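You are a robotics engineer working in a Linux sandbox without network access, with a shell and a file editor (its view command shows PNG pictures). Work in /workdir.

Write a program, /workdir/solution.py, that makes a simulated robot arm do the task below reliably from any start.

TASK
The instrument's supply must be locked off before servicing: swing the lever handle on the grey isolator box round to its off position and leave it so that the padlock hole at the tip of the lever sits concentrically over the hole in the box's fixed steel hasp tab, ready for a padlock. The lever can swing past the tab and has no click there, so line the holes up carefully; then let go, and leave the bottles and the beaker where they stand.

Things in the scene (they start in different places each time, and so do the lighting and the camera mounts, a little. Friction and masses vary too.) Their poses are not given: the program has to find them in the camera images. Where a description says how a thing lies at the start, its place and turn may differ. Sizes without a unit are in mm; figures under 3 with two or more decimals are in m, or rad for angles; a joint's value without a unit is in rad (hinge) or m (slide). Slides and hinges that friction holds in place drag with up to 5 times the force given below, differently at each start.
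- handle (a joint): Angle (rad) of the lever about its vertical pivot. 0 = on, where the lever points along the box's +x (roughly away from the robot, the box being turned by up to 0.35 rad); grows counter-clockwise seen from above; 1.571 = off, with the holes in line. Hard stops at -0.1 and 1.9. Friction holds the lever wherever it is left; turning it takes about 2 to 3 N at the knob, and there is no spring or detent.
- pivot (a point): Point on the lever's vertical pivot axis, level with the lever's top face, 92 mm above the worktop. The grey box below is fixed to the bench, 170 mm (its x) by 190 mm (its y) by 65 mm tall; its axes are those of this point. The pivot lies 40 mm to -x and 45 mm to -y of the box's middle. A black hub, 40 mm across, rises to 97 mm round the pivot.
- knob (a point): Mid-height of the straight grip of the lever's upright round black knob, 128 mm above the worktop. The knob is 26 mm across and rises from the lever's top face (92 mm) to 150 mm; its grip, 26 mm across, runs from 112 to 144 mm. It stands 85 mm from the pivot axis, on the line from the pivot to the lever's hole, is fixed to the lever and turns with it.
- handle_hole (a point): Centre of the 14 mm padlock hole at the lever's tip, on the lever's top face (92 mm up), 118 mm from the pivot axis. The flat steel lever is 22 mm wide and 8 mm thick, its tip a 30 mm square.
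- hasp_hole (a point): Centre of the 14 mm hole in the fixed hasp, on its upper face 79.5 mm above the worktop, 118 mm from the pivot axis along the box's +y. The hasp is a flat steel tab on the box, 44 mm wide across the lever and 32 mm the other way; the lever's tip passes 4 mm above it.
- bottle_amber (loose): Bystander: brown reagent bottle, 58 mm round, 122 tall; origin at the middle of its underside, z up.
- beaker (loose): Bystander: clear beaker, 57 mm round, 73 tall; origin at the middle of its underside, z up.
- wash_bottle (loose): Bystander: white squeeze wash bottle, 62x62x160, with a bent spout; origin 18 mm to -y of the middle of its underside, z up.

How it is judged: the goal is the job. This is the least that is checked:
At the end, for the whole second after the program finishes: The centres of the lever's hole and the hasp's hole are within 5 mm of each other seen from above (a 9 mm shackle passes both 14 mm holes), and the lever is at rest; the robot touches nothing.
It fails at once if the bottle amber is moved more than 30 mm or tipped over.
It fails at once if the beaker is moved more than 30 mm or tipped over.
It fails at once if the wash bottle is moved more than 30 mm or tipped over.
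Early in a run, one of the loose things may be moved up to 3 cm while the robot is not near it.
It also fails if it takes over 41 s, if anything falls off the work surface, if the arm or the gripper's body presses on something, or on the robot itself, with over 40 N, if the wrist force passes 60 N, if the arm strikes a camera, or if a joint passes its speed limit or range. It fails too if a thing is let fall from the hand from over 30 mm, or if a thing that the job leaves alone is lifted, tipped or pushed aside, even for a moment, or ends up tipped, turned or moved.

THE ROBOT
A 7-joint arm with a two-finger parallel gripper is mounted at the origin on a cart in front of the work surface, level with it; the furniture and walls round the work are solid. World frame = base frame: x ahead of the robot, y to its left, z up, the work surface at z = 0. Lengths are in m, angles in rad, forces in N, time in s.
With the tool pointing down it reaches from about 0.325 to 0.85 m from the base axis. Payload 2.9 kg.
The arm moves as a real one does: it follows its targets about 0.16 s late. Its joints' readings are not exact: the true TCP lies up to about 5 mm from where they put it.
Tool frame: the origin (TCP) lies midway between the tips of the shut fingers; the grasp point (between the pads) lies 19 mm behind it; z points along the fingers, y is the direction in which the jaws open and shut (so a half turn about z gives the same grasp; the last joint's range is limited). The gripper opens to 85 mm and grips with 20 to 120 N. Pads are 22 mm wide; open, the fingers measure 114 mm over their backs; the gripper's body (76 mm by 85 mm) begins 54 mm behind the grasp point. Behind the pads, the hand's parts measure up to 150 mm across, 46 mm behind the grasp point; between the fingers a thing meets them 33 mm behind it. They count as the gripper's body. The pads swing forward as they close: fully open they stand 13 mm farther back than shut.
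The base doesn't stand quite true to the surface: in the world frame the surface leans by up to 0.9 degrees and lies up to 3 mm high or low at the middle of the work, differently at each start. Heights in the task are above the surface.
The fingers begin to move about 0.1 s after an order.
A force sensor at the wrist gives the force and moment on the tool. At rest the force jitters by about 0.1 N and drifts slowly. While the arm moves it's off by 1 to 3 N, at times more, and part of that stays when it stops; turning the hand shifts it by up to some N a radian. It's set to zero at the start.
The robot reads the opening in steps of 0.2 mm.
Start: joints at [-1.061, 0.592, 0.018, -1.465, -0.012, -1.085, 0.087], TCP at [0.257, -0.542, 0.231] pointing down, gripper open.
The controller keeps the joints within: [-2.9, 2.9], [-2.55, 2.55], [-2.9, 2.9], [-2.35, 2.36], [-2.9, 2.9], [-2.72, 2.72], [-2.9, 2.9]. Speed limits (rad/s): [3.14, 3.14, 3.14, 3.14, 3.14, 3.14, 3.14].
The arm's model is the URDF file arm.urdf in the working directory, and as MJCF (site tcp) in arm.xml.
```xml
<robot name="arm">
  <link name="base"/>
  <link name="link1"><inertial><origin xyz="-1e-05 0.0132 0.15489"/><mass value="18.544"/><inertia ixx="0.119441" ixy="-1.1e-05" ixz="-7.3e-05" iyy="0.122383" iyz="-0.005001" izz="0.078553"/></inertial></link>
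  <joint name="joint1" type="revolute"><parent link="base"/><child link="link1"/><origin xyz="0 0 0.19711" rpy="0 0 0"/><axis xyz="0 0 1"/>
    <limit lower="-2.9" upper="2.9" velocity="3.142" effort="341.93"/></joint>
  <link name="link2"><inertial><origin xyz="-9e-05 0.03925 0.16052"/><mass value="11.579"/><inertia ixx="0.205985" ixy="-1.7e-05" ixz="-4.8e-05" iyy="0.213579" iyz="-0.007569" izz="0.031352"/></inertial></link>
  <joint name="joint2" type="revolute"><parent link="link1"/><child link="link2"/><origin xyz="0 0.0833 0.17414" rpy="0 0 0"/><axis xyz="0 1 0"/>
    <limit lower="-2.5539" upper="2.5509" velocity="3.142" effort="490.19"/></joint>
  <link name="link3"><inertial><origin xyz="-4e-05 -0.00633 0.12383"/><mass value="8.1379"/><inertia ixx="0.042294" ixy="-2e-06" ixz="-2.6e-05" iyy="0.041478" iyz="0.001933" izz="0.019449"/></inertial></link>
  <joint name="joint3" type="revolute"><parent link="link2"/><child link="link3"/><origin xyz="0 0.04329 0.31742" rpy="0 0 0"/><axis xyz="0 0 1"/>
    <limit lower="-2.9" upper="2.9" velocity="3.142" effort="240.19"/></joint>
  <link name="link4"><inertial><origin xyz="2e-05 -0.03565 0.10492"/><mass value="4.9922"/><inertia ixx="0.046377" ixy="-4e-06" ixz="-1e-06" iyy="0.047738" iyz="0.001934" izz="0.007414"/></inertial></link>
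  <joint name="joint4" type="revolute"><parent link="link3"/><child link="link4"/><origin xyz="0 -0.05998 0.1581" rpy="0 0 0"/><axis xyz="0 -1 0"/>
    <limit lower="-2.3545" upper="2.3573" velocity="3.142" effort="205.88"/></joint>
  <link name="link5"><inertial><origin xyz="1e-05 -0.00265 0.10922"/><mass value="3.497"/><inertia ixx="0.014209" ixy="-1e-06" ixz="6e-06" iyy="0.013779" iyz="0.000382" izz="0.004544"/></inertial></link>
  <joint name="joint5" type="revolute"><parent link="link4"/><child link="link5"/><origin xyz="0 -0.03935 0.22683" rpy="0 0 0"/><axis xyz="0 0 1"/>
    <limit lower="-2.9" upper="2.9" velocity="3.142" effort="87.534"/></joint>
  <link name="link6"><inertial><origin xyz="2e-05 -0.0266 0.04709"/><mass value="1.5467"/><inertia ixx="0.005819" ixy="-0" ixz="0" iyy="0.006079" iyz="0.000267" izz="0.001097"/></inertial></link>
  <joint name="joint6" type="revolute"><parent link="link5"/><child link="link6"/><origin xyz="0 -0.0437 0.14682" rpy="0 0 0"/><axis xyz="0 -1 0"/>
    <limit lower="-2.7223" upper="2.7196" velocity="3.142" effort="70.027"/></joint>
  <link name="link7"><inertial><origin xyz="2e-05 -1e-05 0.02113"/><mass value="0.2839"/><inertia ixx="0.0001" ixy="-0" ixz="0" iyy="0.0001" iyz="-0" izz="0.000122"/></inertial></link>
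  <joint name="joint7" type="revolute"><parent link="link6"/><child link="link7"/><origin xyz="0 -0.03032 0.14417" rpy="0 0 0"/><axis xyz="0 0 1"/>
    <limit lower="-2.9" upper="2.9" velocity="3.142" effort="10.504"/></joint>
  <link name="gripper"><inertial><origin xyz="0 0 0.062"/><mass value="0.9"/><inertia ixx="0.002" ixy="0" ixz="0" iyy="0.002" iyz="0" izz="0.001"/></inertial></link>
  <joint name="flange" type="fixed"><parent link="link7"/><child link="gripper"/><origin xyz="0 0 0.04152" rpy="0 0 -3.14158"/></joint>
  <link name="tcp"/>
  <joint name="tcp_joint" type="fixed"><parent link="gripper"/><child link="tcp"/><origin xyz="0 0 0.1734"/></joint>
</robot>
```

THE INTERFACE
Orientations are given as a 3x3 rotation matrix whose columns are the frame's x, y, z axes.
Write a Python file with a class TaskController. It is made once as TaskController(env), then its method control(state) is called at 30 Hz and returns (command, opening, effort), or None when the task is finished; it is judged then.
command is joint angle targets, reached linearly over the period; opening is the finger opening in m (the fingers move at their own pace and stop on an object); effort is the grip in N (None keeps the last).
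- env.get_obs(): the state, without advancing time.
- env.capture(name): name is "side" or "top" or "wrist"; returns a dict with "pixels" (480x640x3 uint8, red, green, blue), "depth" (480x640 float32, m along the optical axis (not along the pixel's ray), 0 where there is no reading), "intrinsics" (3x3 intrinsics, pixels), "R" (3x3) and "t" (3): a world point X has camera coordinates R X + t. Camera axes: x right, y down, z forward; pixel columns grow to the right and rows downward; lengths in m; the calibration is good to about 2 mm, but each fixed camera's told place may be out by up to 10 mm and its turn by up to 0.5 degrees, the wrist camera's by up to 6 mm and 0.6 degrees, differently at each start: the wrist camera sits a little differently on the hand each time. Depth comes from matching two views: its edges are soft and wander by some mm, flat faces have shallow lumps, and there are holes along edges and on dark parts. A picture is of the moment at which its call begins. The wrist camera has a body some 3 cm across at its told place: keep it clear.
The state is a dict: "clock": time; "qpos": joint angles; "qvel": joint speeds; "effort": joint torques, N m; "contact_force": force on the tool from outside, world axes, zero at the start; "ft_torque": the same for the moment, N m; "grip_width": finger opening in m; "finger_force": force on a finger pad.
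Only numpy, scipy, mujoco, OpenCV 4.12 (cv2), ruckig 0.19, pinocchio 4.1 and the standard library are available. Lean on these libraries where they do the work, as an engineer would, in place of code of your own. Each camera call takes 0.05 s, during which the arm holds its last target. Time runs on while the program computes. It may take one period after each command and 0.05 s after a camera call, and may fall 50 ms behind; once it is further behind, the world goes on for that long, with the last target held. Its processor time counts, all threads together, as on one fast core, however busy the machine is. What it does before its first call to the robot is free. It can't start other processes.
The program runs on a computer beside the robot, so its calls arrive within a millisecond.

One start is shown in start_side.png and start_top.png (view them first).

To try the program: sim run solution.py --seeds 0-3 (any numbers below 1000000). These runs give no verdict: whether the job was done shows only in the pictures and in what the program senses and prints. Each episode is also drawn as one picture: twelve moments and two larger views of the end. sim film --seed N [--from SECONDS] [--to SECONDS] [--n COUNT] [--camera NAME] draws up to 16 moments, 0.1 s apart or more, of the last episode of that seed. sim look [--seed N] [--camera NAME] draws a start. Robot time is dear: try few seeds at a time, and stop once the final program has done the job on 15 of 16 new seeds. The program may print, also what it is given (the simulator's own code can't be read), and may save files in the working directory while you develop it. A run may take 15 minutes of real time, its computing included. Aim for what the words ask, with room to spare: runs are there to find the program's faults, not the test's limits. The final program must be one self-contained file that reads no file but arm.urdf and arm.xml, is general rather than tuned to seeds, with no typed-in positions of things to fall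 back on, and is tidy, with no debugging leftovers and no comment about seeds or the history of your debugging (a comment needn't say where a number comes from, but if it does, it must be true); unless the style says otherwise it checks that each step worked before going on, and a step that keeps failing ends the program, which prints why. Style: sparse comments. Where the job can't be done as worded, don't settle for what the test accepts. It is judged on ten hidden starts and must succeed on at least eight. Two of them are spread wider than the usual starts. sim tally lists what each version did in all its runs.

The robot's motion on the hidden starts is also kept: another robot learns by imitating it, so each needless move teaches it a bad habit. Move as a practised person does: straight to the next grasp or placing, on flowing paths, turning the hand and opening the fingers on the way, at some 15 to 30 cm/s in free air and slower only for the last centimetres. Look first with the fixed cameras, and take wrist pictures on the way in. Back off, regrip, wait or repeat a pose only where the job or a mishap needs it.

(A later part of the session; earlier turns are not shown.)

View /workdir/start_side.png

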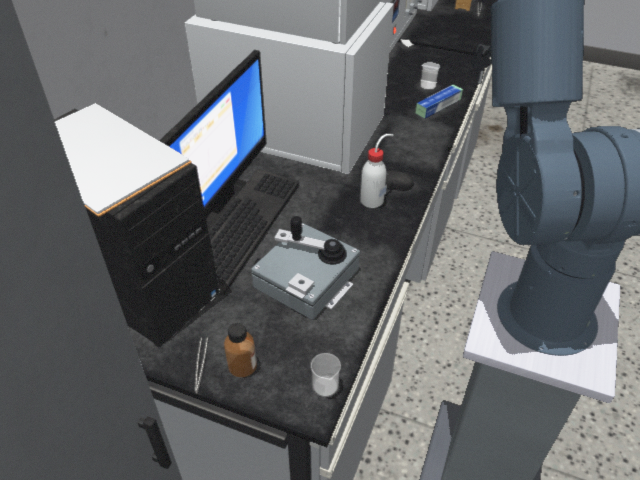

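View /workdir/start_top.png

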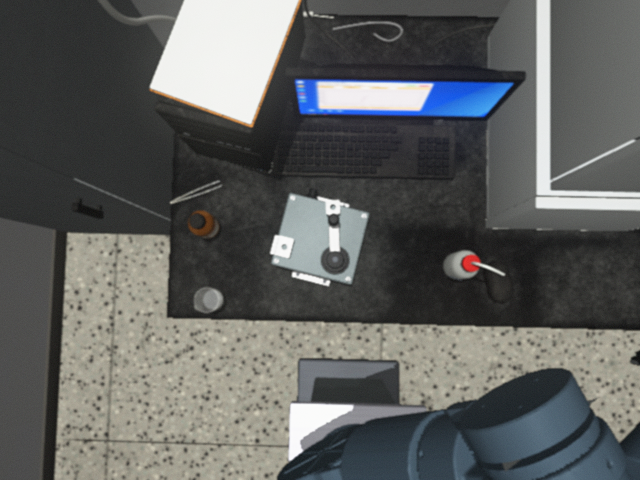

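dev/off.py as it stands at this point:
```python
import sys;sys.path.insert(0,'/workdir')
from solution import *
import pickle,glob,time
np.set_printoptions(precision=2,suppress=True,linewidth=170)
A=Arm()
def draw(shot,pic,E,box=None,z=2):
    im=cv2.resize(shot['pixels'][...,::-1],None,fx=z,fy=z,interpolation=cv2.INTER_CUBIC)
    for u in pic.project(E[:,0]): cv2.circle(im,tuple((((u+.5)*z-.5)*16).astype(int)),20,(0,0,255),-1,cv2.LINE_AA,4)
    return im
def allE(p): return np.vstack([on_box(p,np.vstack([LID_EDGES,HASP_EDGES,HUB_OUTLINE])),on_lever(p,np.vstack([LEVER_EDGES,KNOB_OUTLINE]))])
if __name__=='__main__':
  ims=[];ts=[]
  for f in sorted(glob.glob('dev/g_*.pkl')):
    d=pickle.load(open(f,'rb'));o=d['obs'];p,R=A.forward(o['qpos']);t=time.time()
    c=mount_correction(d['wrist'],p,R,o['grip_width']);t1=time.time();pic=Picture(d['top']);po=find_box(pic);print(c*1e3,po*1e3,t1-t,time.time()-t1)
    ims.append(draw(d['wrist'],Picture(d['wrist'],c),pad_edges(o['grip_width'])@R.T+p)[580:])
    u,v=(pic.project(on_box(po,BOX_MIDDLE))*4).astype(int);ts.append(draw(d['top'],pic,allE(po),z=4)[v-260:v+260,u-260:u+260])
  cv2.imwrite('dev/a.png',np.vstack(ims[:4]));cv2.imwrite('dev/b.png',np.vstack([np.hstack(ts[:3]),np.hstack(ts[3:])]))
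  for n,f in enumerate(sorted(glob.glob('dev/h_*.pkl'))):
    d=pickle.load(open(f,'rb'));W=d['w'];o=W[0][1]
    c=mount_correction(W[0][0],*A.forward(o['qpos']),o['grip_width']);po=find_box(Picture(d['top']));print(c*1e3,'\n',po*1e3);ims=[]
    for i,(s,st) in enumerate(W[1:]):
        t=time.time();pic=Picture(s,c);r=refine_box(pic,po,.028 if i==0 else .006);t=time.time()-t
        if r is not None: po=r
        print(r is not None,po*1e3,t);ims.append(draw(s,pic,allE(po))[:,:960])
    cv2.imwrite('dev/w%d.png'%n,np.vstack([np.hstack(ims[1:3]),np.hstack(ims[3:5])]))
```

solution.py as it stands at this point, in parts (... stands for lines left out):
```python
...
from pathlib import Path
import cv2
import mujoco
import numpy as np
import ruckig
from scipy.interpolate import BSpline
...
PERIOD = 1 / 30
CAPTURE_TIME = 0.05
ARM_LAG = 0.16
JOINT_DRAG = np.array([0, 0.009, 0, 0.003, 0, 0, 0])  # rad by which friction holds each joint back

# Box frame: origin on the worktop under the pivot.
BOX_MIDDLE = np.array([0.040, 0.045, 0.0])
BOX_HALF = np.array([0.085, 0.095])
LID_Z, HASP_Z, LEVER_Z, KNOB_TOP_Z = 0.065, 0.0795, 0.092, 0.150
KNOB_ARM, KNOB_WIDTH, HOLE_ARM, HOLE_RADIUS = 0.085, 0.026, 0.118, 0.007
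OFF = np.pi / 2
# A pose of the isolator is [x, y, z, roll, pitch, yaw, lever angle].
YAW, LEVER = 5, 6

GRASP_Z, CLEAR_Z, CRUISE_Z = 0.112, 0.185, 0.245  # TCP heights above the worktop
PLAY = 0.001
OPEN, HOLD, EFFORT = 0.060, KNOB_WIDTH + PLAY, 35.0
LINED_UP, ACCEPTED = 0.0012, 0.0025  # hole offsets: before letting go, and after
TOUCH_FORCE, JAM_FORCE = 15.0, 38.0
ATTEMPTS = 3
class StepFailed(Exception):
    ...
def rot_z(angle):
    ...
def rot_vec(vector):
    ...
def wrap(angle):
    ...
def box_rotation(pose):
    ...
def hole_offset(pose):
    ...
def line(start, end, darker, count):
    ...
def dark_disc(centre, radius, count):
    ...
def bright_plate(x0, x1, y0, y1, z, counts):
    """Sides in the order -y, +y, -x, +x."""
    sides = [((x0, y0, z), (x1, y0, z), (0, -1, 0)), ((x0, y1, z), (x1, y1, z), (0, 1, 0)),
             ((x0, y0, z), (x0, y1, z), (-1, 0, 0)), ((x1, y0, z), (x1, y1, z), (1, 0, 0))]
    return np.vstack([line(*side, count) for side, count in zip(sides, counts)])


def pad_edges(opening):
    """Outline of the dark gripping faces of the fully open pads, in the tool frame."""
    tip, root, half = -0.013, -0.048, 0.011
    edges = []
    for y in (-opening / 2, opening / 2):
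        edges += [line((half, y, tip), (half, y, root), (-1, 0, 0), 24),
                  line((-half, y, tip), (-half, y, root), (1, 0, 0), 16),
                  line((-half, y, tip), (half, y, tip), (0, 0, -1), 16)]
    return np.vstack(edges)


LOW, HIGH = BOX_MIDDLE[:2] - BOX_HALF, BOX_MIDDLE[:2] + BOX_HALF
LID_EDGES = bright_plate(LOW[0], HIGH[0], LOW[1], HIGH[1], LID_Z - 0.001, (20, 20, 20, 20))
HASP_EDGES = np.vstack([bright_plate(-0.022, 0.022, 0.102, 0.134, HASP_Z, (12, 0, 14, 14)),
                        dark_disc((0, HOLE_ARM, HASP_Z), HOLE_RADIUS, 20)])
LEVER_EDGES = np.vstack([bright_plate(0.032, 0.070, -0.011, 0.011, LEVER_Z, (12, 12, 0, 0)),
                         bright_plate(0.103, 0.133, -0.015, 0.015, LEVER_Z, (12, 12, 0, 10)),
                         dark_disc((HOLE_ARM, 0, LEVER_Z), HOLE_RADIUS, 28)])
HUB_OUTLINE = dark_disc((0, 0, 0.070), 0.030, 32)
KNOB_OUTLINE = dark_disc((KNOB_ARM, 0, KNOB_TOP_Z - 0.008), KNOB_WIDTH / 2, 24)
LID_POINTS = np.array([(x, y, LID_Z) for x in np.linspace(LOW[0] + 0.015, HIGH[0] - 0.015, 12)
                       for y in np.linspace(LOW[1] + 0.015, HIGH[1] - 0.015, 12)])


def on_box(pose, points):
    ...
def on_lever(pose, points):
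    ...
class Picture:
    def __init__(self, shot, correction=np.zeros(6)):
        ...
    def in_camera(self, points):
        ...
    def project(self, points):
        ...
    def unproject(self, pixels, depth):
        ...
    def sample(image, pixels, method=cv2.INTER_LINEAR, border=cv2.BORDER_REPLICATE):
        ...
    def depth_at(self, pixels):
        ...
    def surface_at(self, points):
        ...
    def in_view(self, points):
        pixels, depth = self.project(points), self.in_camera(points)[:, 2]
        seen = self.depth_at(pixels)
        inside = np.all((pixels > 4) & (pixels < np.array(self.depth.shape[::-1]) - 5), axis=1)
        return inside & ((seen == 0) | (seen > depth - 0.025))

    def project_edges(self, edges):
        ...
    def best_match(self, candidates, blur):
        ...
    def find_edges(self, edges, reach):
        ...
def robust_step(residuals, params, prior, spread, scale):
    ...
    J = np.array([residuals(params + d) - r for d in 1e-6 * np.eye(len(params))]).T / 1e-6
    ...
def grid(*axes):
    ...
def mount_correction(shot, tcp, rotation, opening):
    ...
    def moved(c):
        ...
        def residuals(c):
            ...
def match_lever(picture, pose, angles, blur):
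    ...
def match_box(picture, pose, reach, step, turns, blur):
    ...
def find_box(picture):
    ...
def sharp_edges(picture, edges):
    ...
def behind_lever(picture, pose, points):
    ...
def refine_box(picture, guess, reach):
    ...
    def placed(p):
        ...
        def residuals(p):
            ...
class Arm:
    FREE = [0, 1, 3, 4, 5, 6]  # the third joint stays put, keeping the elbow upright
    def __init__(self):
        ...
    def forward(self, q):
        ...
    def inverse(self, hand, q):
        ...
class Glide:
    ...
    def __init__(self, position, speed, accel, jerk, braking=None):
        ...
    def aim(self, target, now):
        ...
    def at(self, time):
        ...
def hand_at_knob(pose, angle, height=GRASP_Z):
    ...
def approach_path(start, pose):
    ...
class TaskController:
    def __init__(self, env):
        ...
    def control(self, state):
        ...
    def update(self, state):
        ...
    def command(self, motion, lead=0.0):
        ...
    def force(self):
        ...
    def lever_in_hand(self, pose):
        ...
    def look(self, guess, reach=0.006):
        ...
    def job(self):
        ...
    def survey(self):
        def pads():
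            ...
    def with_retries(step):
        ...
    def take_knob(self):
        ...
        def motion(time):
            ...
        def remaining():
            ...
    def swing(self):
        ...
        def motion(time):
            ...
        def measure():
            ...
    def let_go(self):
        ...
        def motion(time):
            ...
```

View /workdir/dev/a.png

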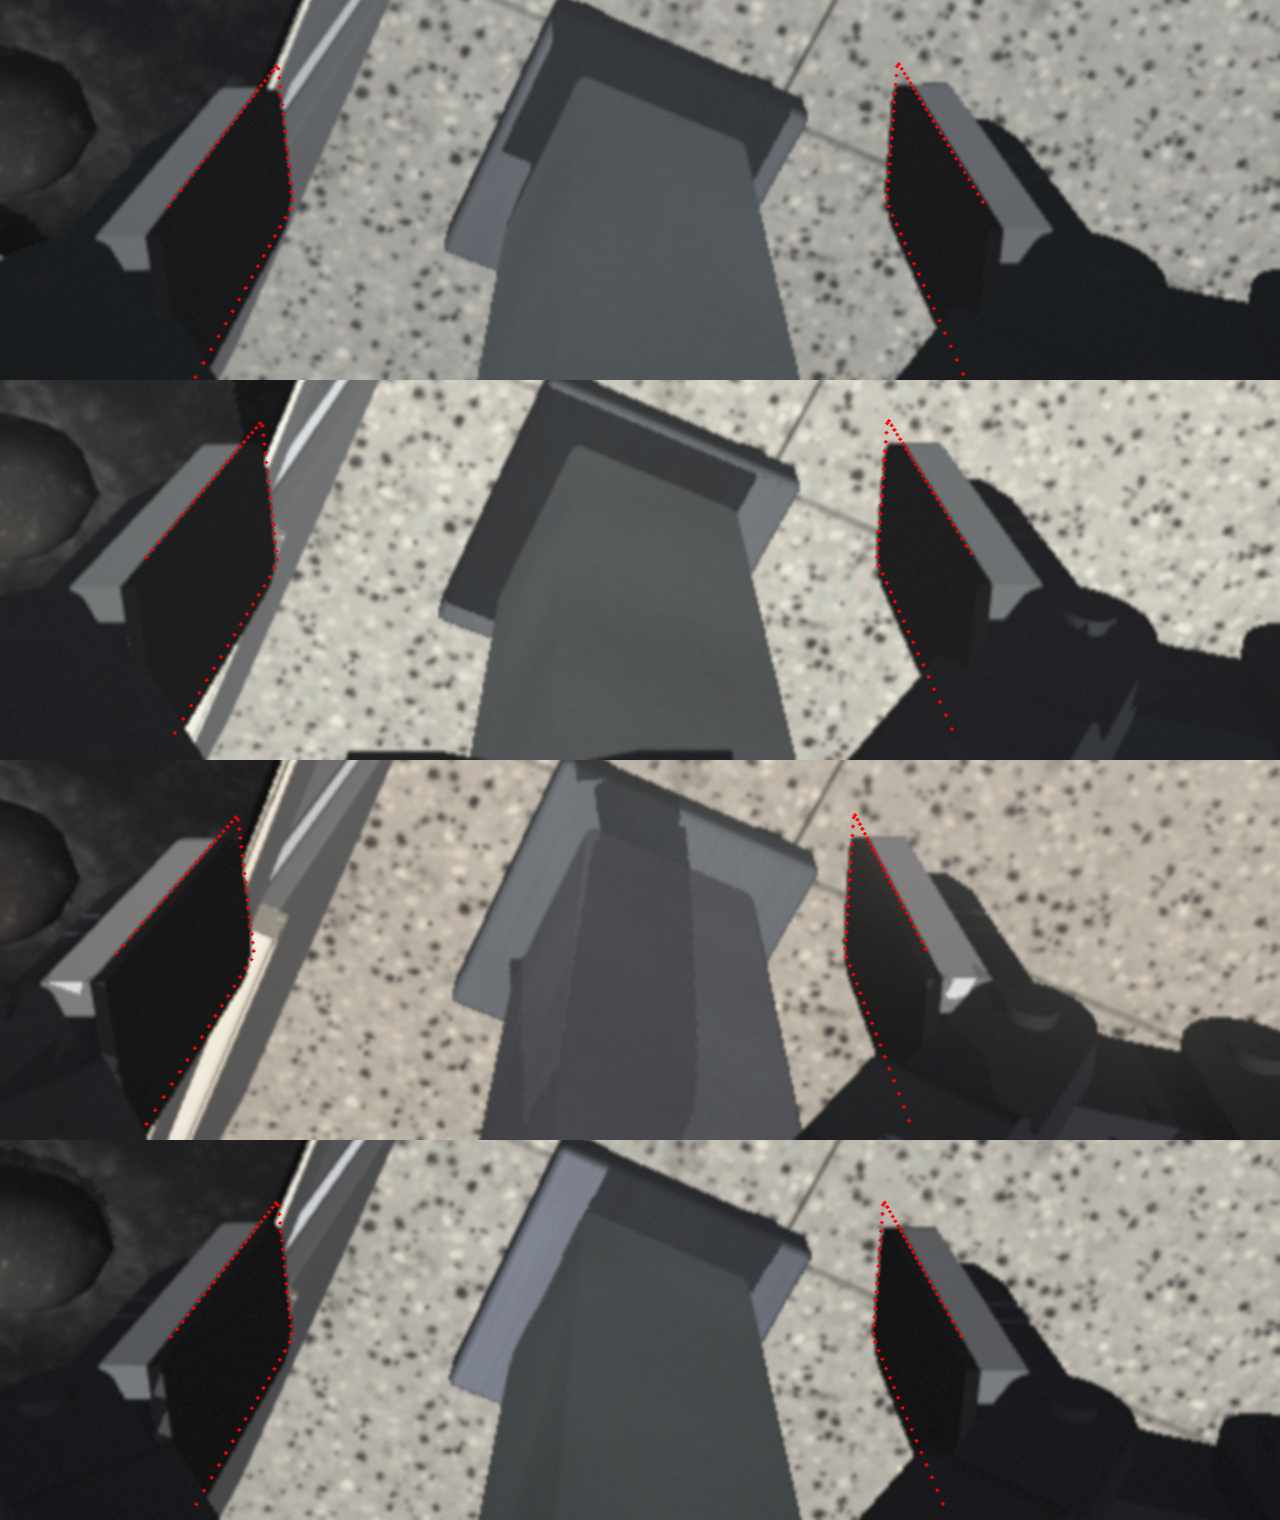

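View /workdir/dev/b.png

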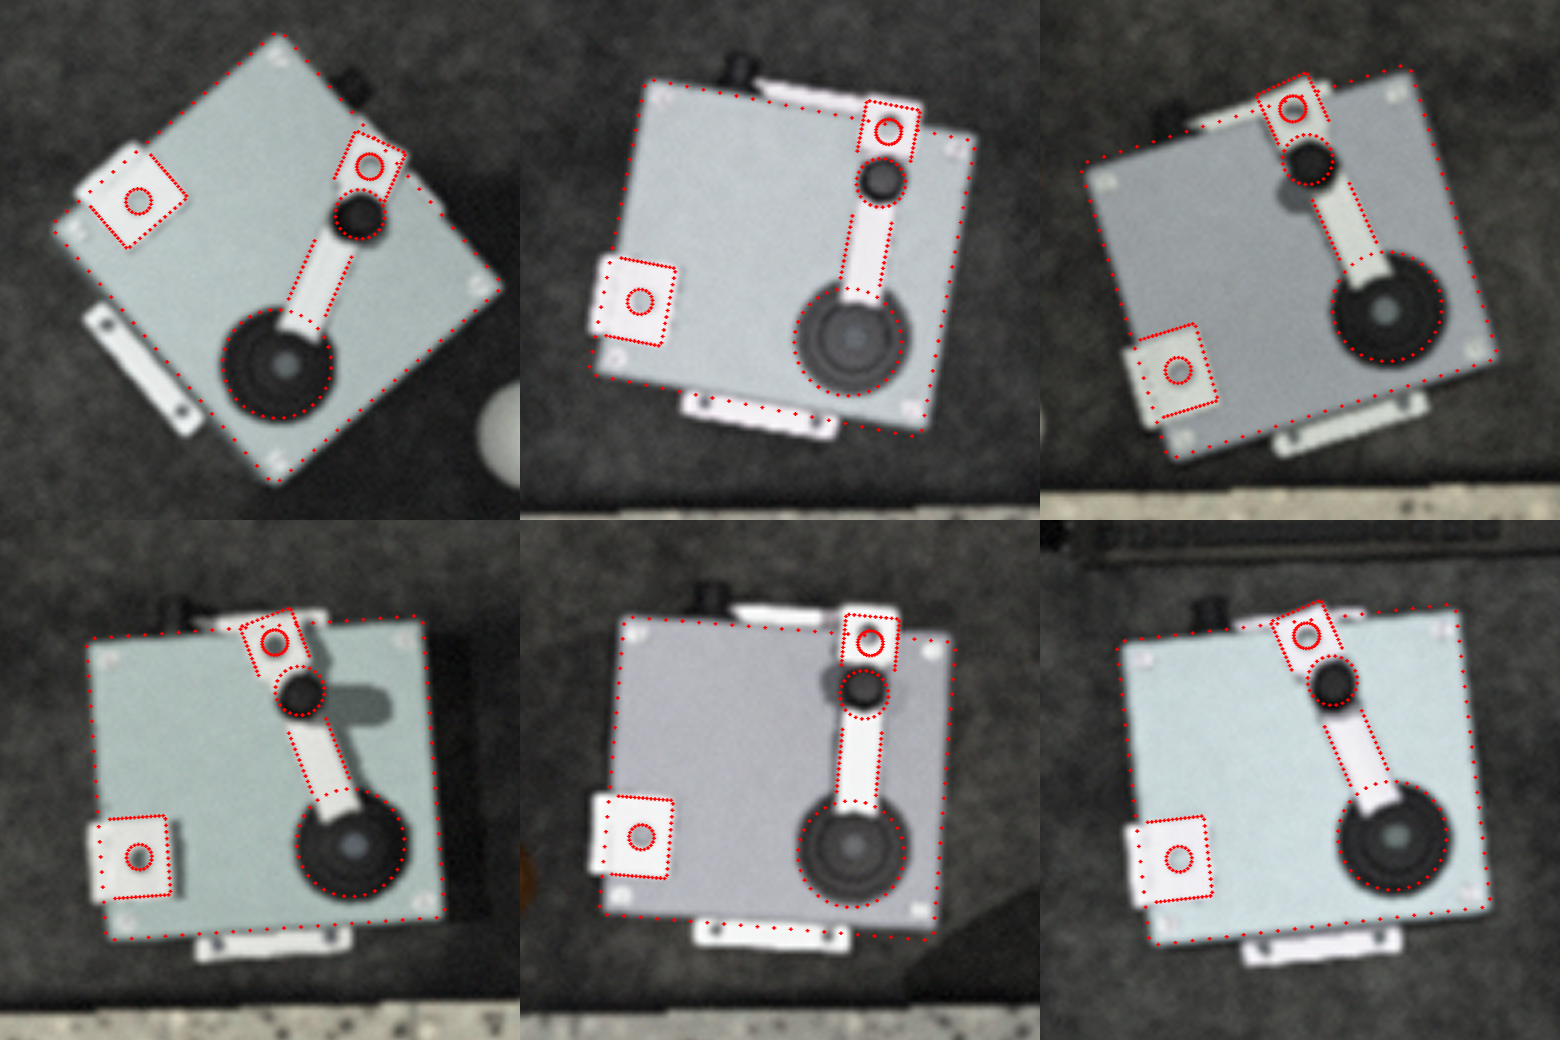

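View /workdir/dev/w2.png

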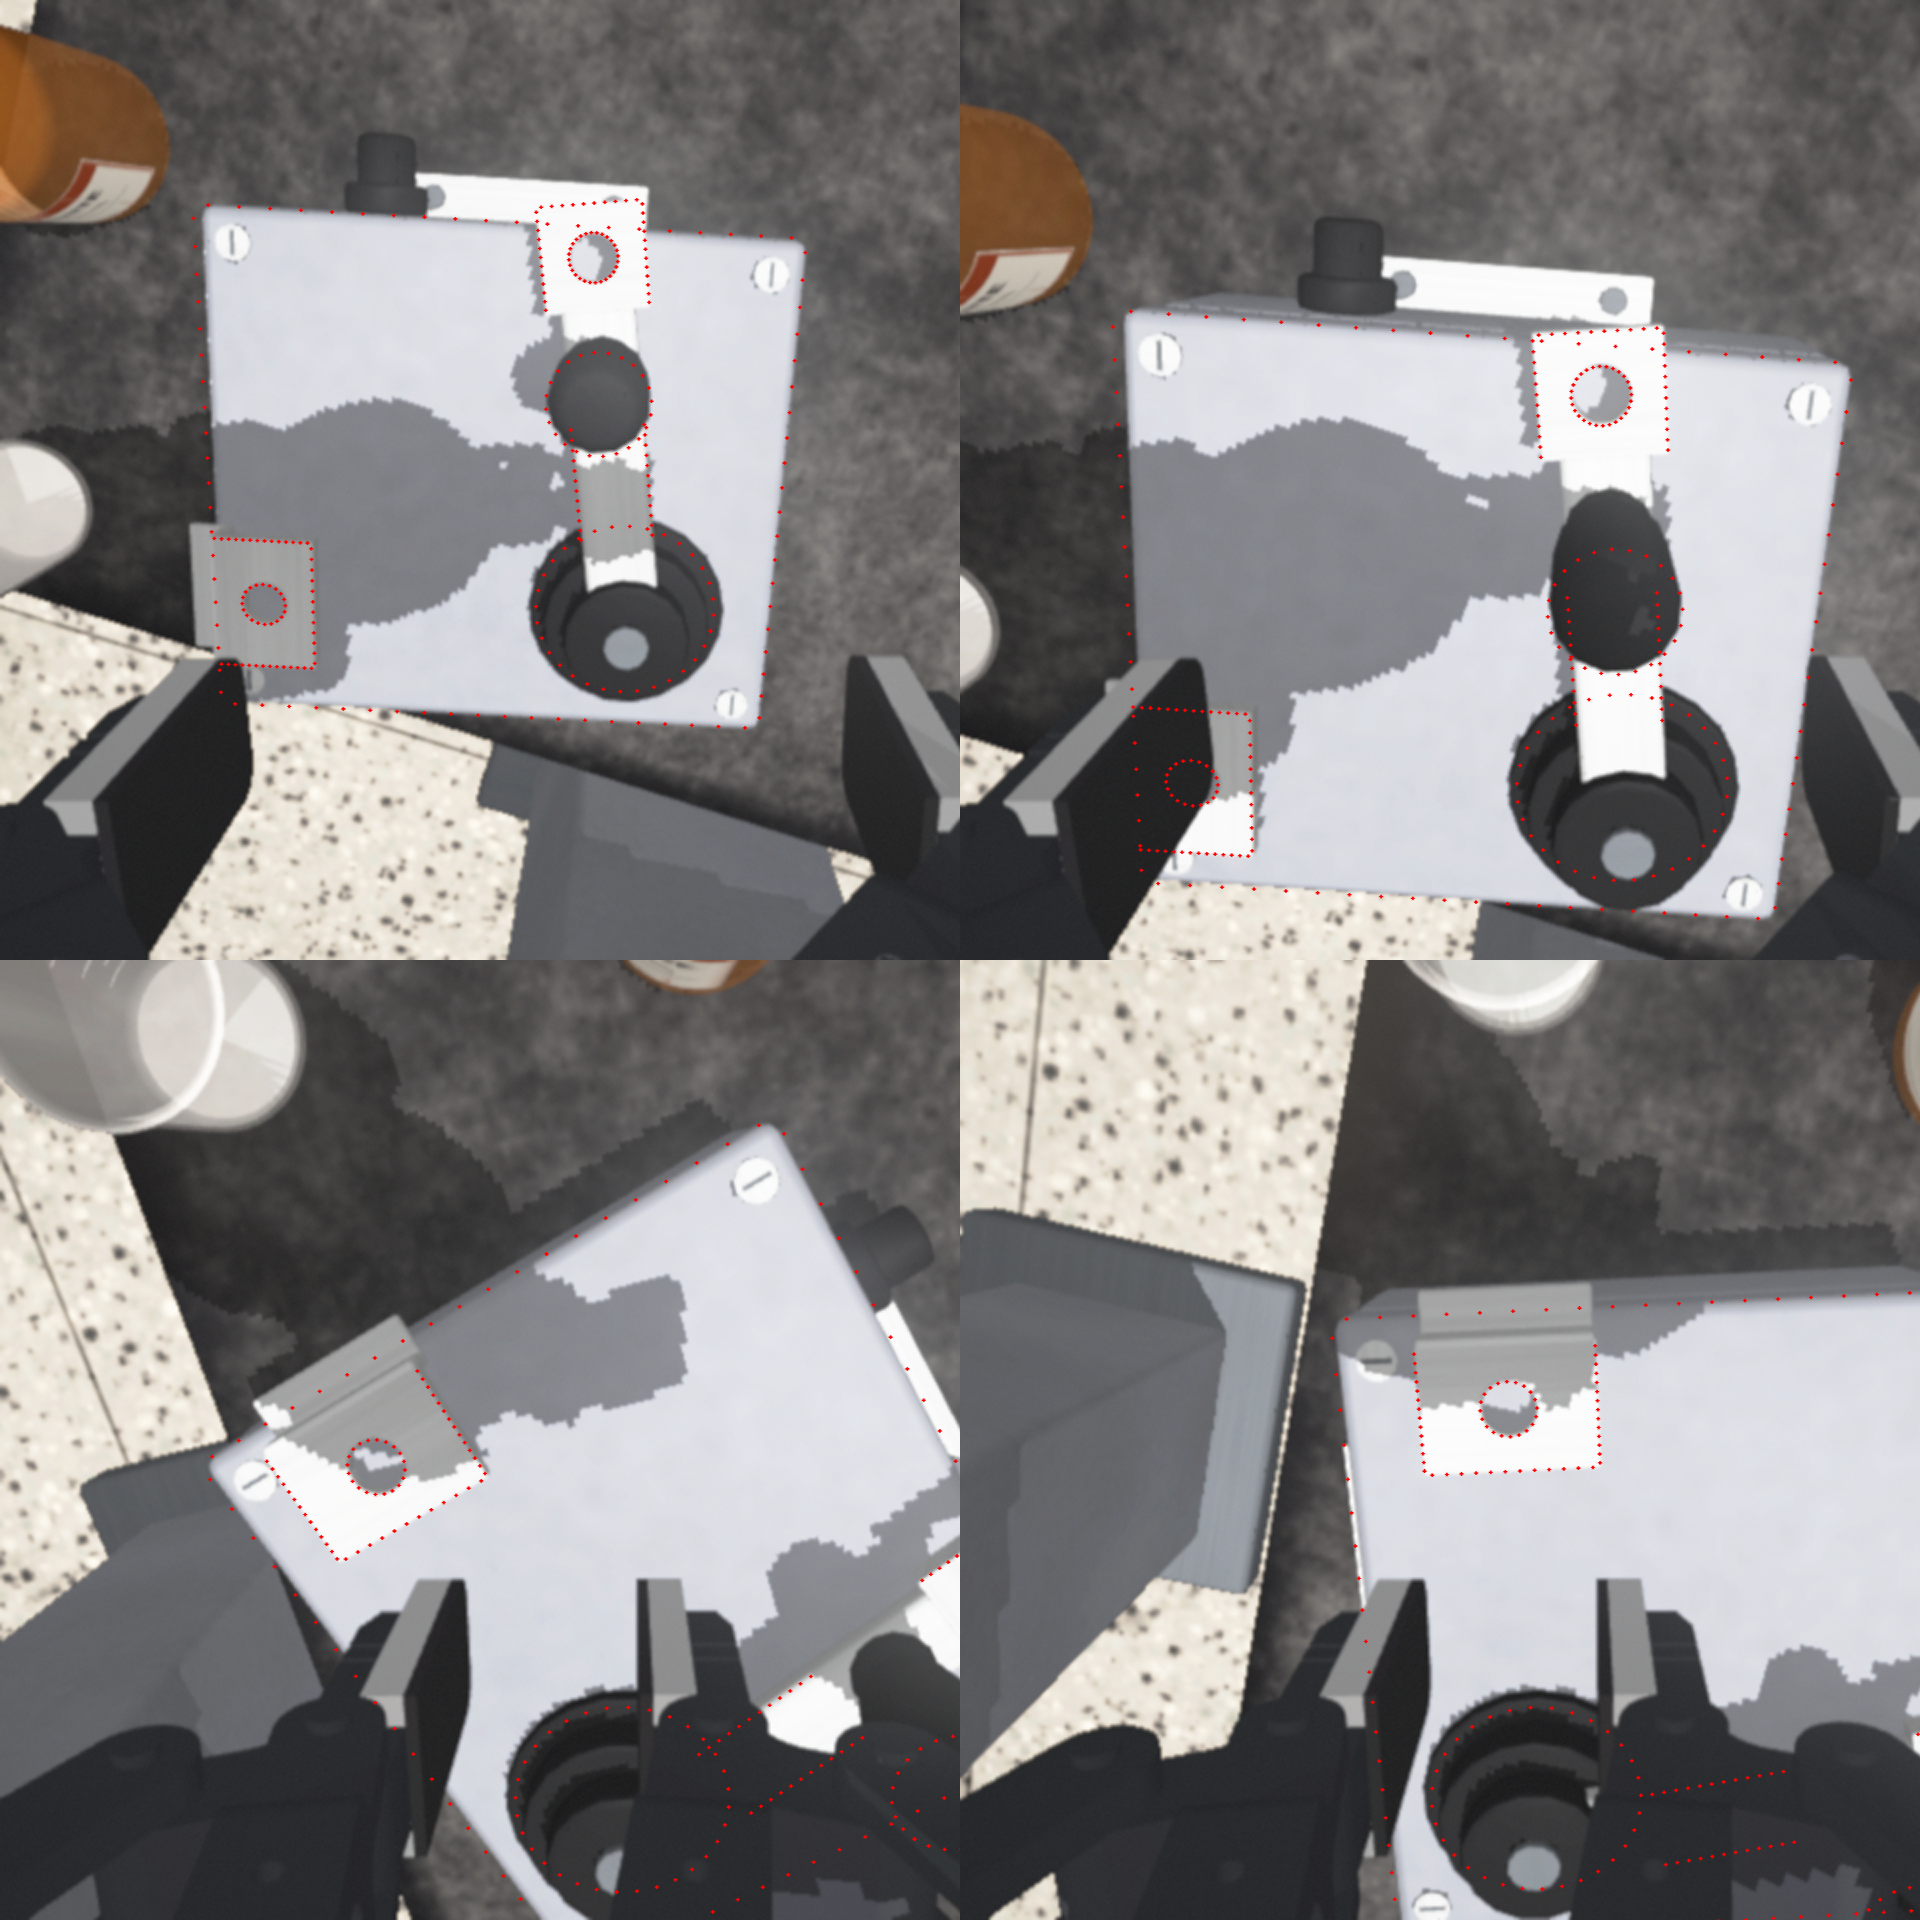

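```bash
cd /workdir; python - <<'E'
s=open('/workdir/solution.py').read()
a=s.index('def pad_edges');b=s.index('LOW, HIGH =')
s=s[:a]+'''def pad_edges(opening):
    """Outline of the dark rubber on the fully open grey fingertips, in the tool frame."""
    tip, root, half, rubber = -0.013, -0.048, 0.011, RUB
    edges = []
    for side in (-1, 1):
        face, back = side * opening / 2, side * (opening / 2 + rubber)
        edges += [line((half, back, tip), (half, back, root), (-1, 0, 0), 24),
                  line((-half, face, tip), (-half, face, tip - 0.018), (1, 0, 0), 16),
                  line((-half, face, tip), (half, face, tip), (0, 0, -1), 16)]
    return np.vstack(edges)


RUB=0.002
'''+s[b:]
s=s.replace("LOW, HIGH = BOX_MIDDLE[:2] - BOX_HALF, BOX_MIDDLE[:2] + BOX_HALF","LOW, HIGH = BOX_MIDDLE[:2] - BOX_HALF + LID_ROUNDING, BOX_MIDDLE[:2] + BOX_HALF - LID_ROUNDING")
s=s.replace("BOX_HALF = np.array([0.085, 0.095])\n","BOX_HALF = np.array([0.085, 0.095])\nLID_ROUNDING = 0.001\n").replace("LID_Z - 0.001, (20","LID_Z - LID_ROUNDING, (20").replace("0.070), 0.030","0.070), 0.032")
s=s.replace("""        seen = self.depth_at(pixels)
        inside = np.all((pixels > 4) & (pixels < np.array(self.depth.shape[::-1]) - 5), axis=1)
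        return inside & ((seen == 0) | (seen > depth - 0.025))
""","""        around = self.depth_at(pixels[:, None] + grid((-4, 0, 4), (-4, 0, 4)))
        hidden = np.any((around > 0) & (around < depth[:, None] - 0.022), axis=1) | np.all(around == 0, axis=1)
        return ~hidden & np.all((pixels > 4) & (pixels < np.array(self.depth.shape[::-1]) - 5), axis=1)
""")
open('/workdir/solution.py','w').write(s)
E
cat > dev/pad.py <<'E'
from off import *
import solution as S
from scipy.optimize import least_squares
for rub in (.001,.0015,.002,.0025):
  S.RUB=rub;C=[];Rs=[]
  for f in sorted(glob.glob('dev/g_*.pkl')):
    d=pickle.load(open(f,'rb'));o=d['obs'];p,R=A.forward(o['qpos'])
    c=mount_correction(d['wrist'],p,R,o['grip_width']);C.append(c*1e3)
    pic=Picture(d['wrist'],c);E=pad_edges(o['grip_width'])@R.T+p;px,n,fo=pic.find_edges(E,4);r=np.sum((px-pic.project(E[:,0]))*n,1);r[~fo]=np.nan
    Rs.append([np.nanmedian(x) for x in np.split(r,np.cumsum([12,12,16,16,12,12,16]))])
  print(rub,np.mean(C,0),np.mean(Rs,0),np.std(Rs,0))
print(np.array(C))
E
python dev/pad.py; python dev/off.py | tail -21
```

View /workdir/dev/a.png

```text
0.001 [ 0.84 -0.52  0.19 -0.43 -0.61 -0.37] [ 0.02 -0.08 -0.23  0.06 -0.15 -0.27 -0.47 -0.18] [0.09 0.11 0.13 0.33 0.09 0.24 0.06 0.35]
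0.0015 [ 0.72  0.1   0.3   0.37 -0.02 -0.33] [ 0.21  0.15  0.67 -0.04  0.24  0.11  0.49 -0.1 ] [0.09 0.12 0.19 0.35 0.06 0.19 0.05 0.31]
0.002 [ 0.62  0.73  0.47 -0.11  0.38  0.06] [ 0.05  0.01  1.84 -0.24  0.22  0.09  1.72  0.1 ] [0.1  0.12 0.25 0.65 0.11 0.21 0.12 0.31]
0.0025 [ 0.55  1.36  0.72 -0.43  0.79  1.06] [-0.06 -0.08  2.87 -0.25  0.21  0.03  2.94  0.28] [0.05 0.1  0.1  0.42 0.08 0.18 0.12 0.33]
[[ 2.72  4.38 -0.69 -0.86 -1.56 -1.87]
 [ 0.81  1.04 -2.33 -0.63  0.07  0.61]
 [-3.53  3.29 -0.25 -0.77  0.66  1.62]
 [ 0.87  4.92  2.17 -0.69  3.1   3.03]
 [ 1.78 -3.95  1.1   0.36  2.25  2.99]
 [ 0.62 -1.52  4.34  0.02  0.24  0.  ]]
[ 1.06  4.12  2.14 -0.48  3.14  1.95] 
 [443.48  -3.22  10.4    0.     0.    38.41 300.  ]
True [432.59  -8.01  -3.9   10.25   3.09  47.89 318.93] 0.014283180236816406
True [433.02  -8.04  -4.02   7.     0.34  42.63 312.37] 0.01008462905883789
True [432.97  -8.01  -4.32   6.62  -1.17  43.17 310.54] 0.010069131851196289
True [432.78  -6.9   -4.17   9.13  -2.04  48.25 308.26] 0.010043859481811523
True [432.01  -7.04  -4.19  10.02   2.7   42.79 310.87] 0.010143280029296875
[ 2.89  3.68 -1.03 -0.52 -1.6  -2.1 ] 
 [ 462.13  -77.45   -1.62    0.      0.   -861.59  435.  ]
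True [ 454.39  -76.59   -1.69   14.27    6.39 -840.22  439.56] 0.014132022857666016
True [ 454.57  -77.08   -1.92   10.65    8.77 -841.61  434.94] 0.009942770004272461
True [ 454.94  -77.42   -2.12   12.47    7.3  -841.73  435.71] 0.009972572326660156
True [ 454.7   -77.6    -1.98    9.59    9.4  -841.98  437.36] 0.009968757629394531
True [ 454.22  -77.48   -1.84   10.89   13.64 -842.55  435.45] 0.010216474533081055
[-3.26  2.59 -0.49 -0.51  0.26  0.31] 
 [439.53 207.89   2.43   0.     0.   278.41 120.  ]
True [440.69 193.05  -2.2    1.05  19.07 292.46 144.18] 0.014045476913452148
True [441.59 193.24  -2.44  -2.08  17.1  291.45 140.51] 0.009989500045776367
True [441.84 193.02  -2.46  -4.75  17.6  293.43 137.36] 0.01000833511352539
True [441.99 193.51  -2.61  -2.99  16.73 292.15 139.55] 0.009903669357299805
True [443.33 188.09  -1.58 -13.43  21.55 295.77 177.08] 0.010016441345214844
```

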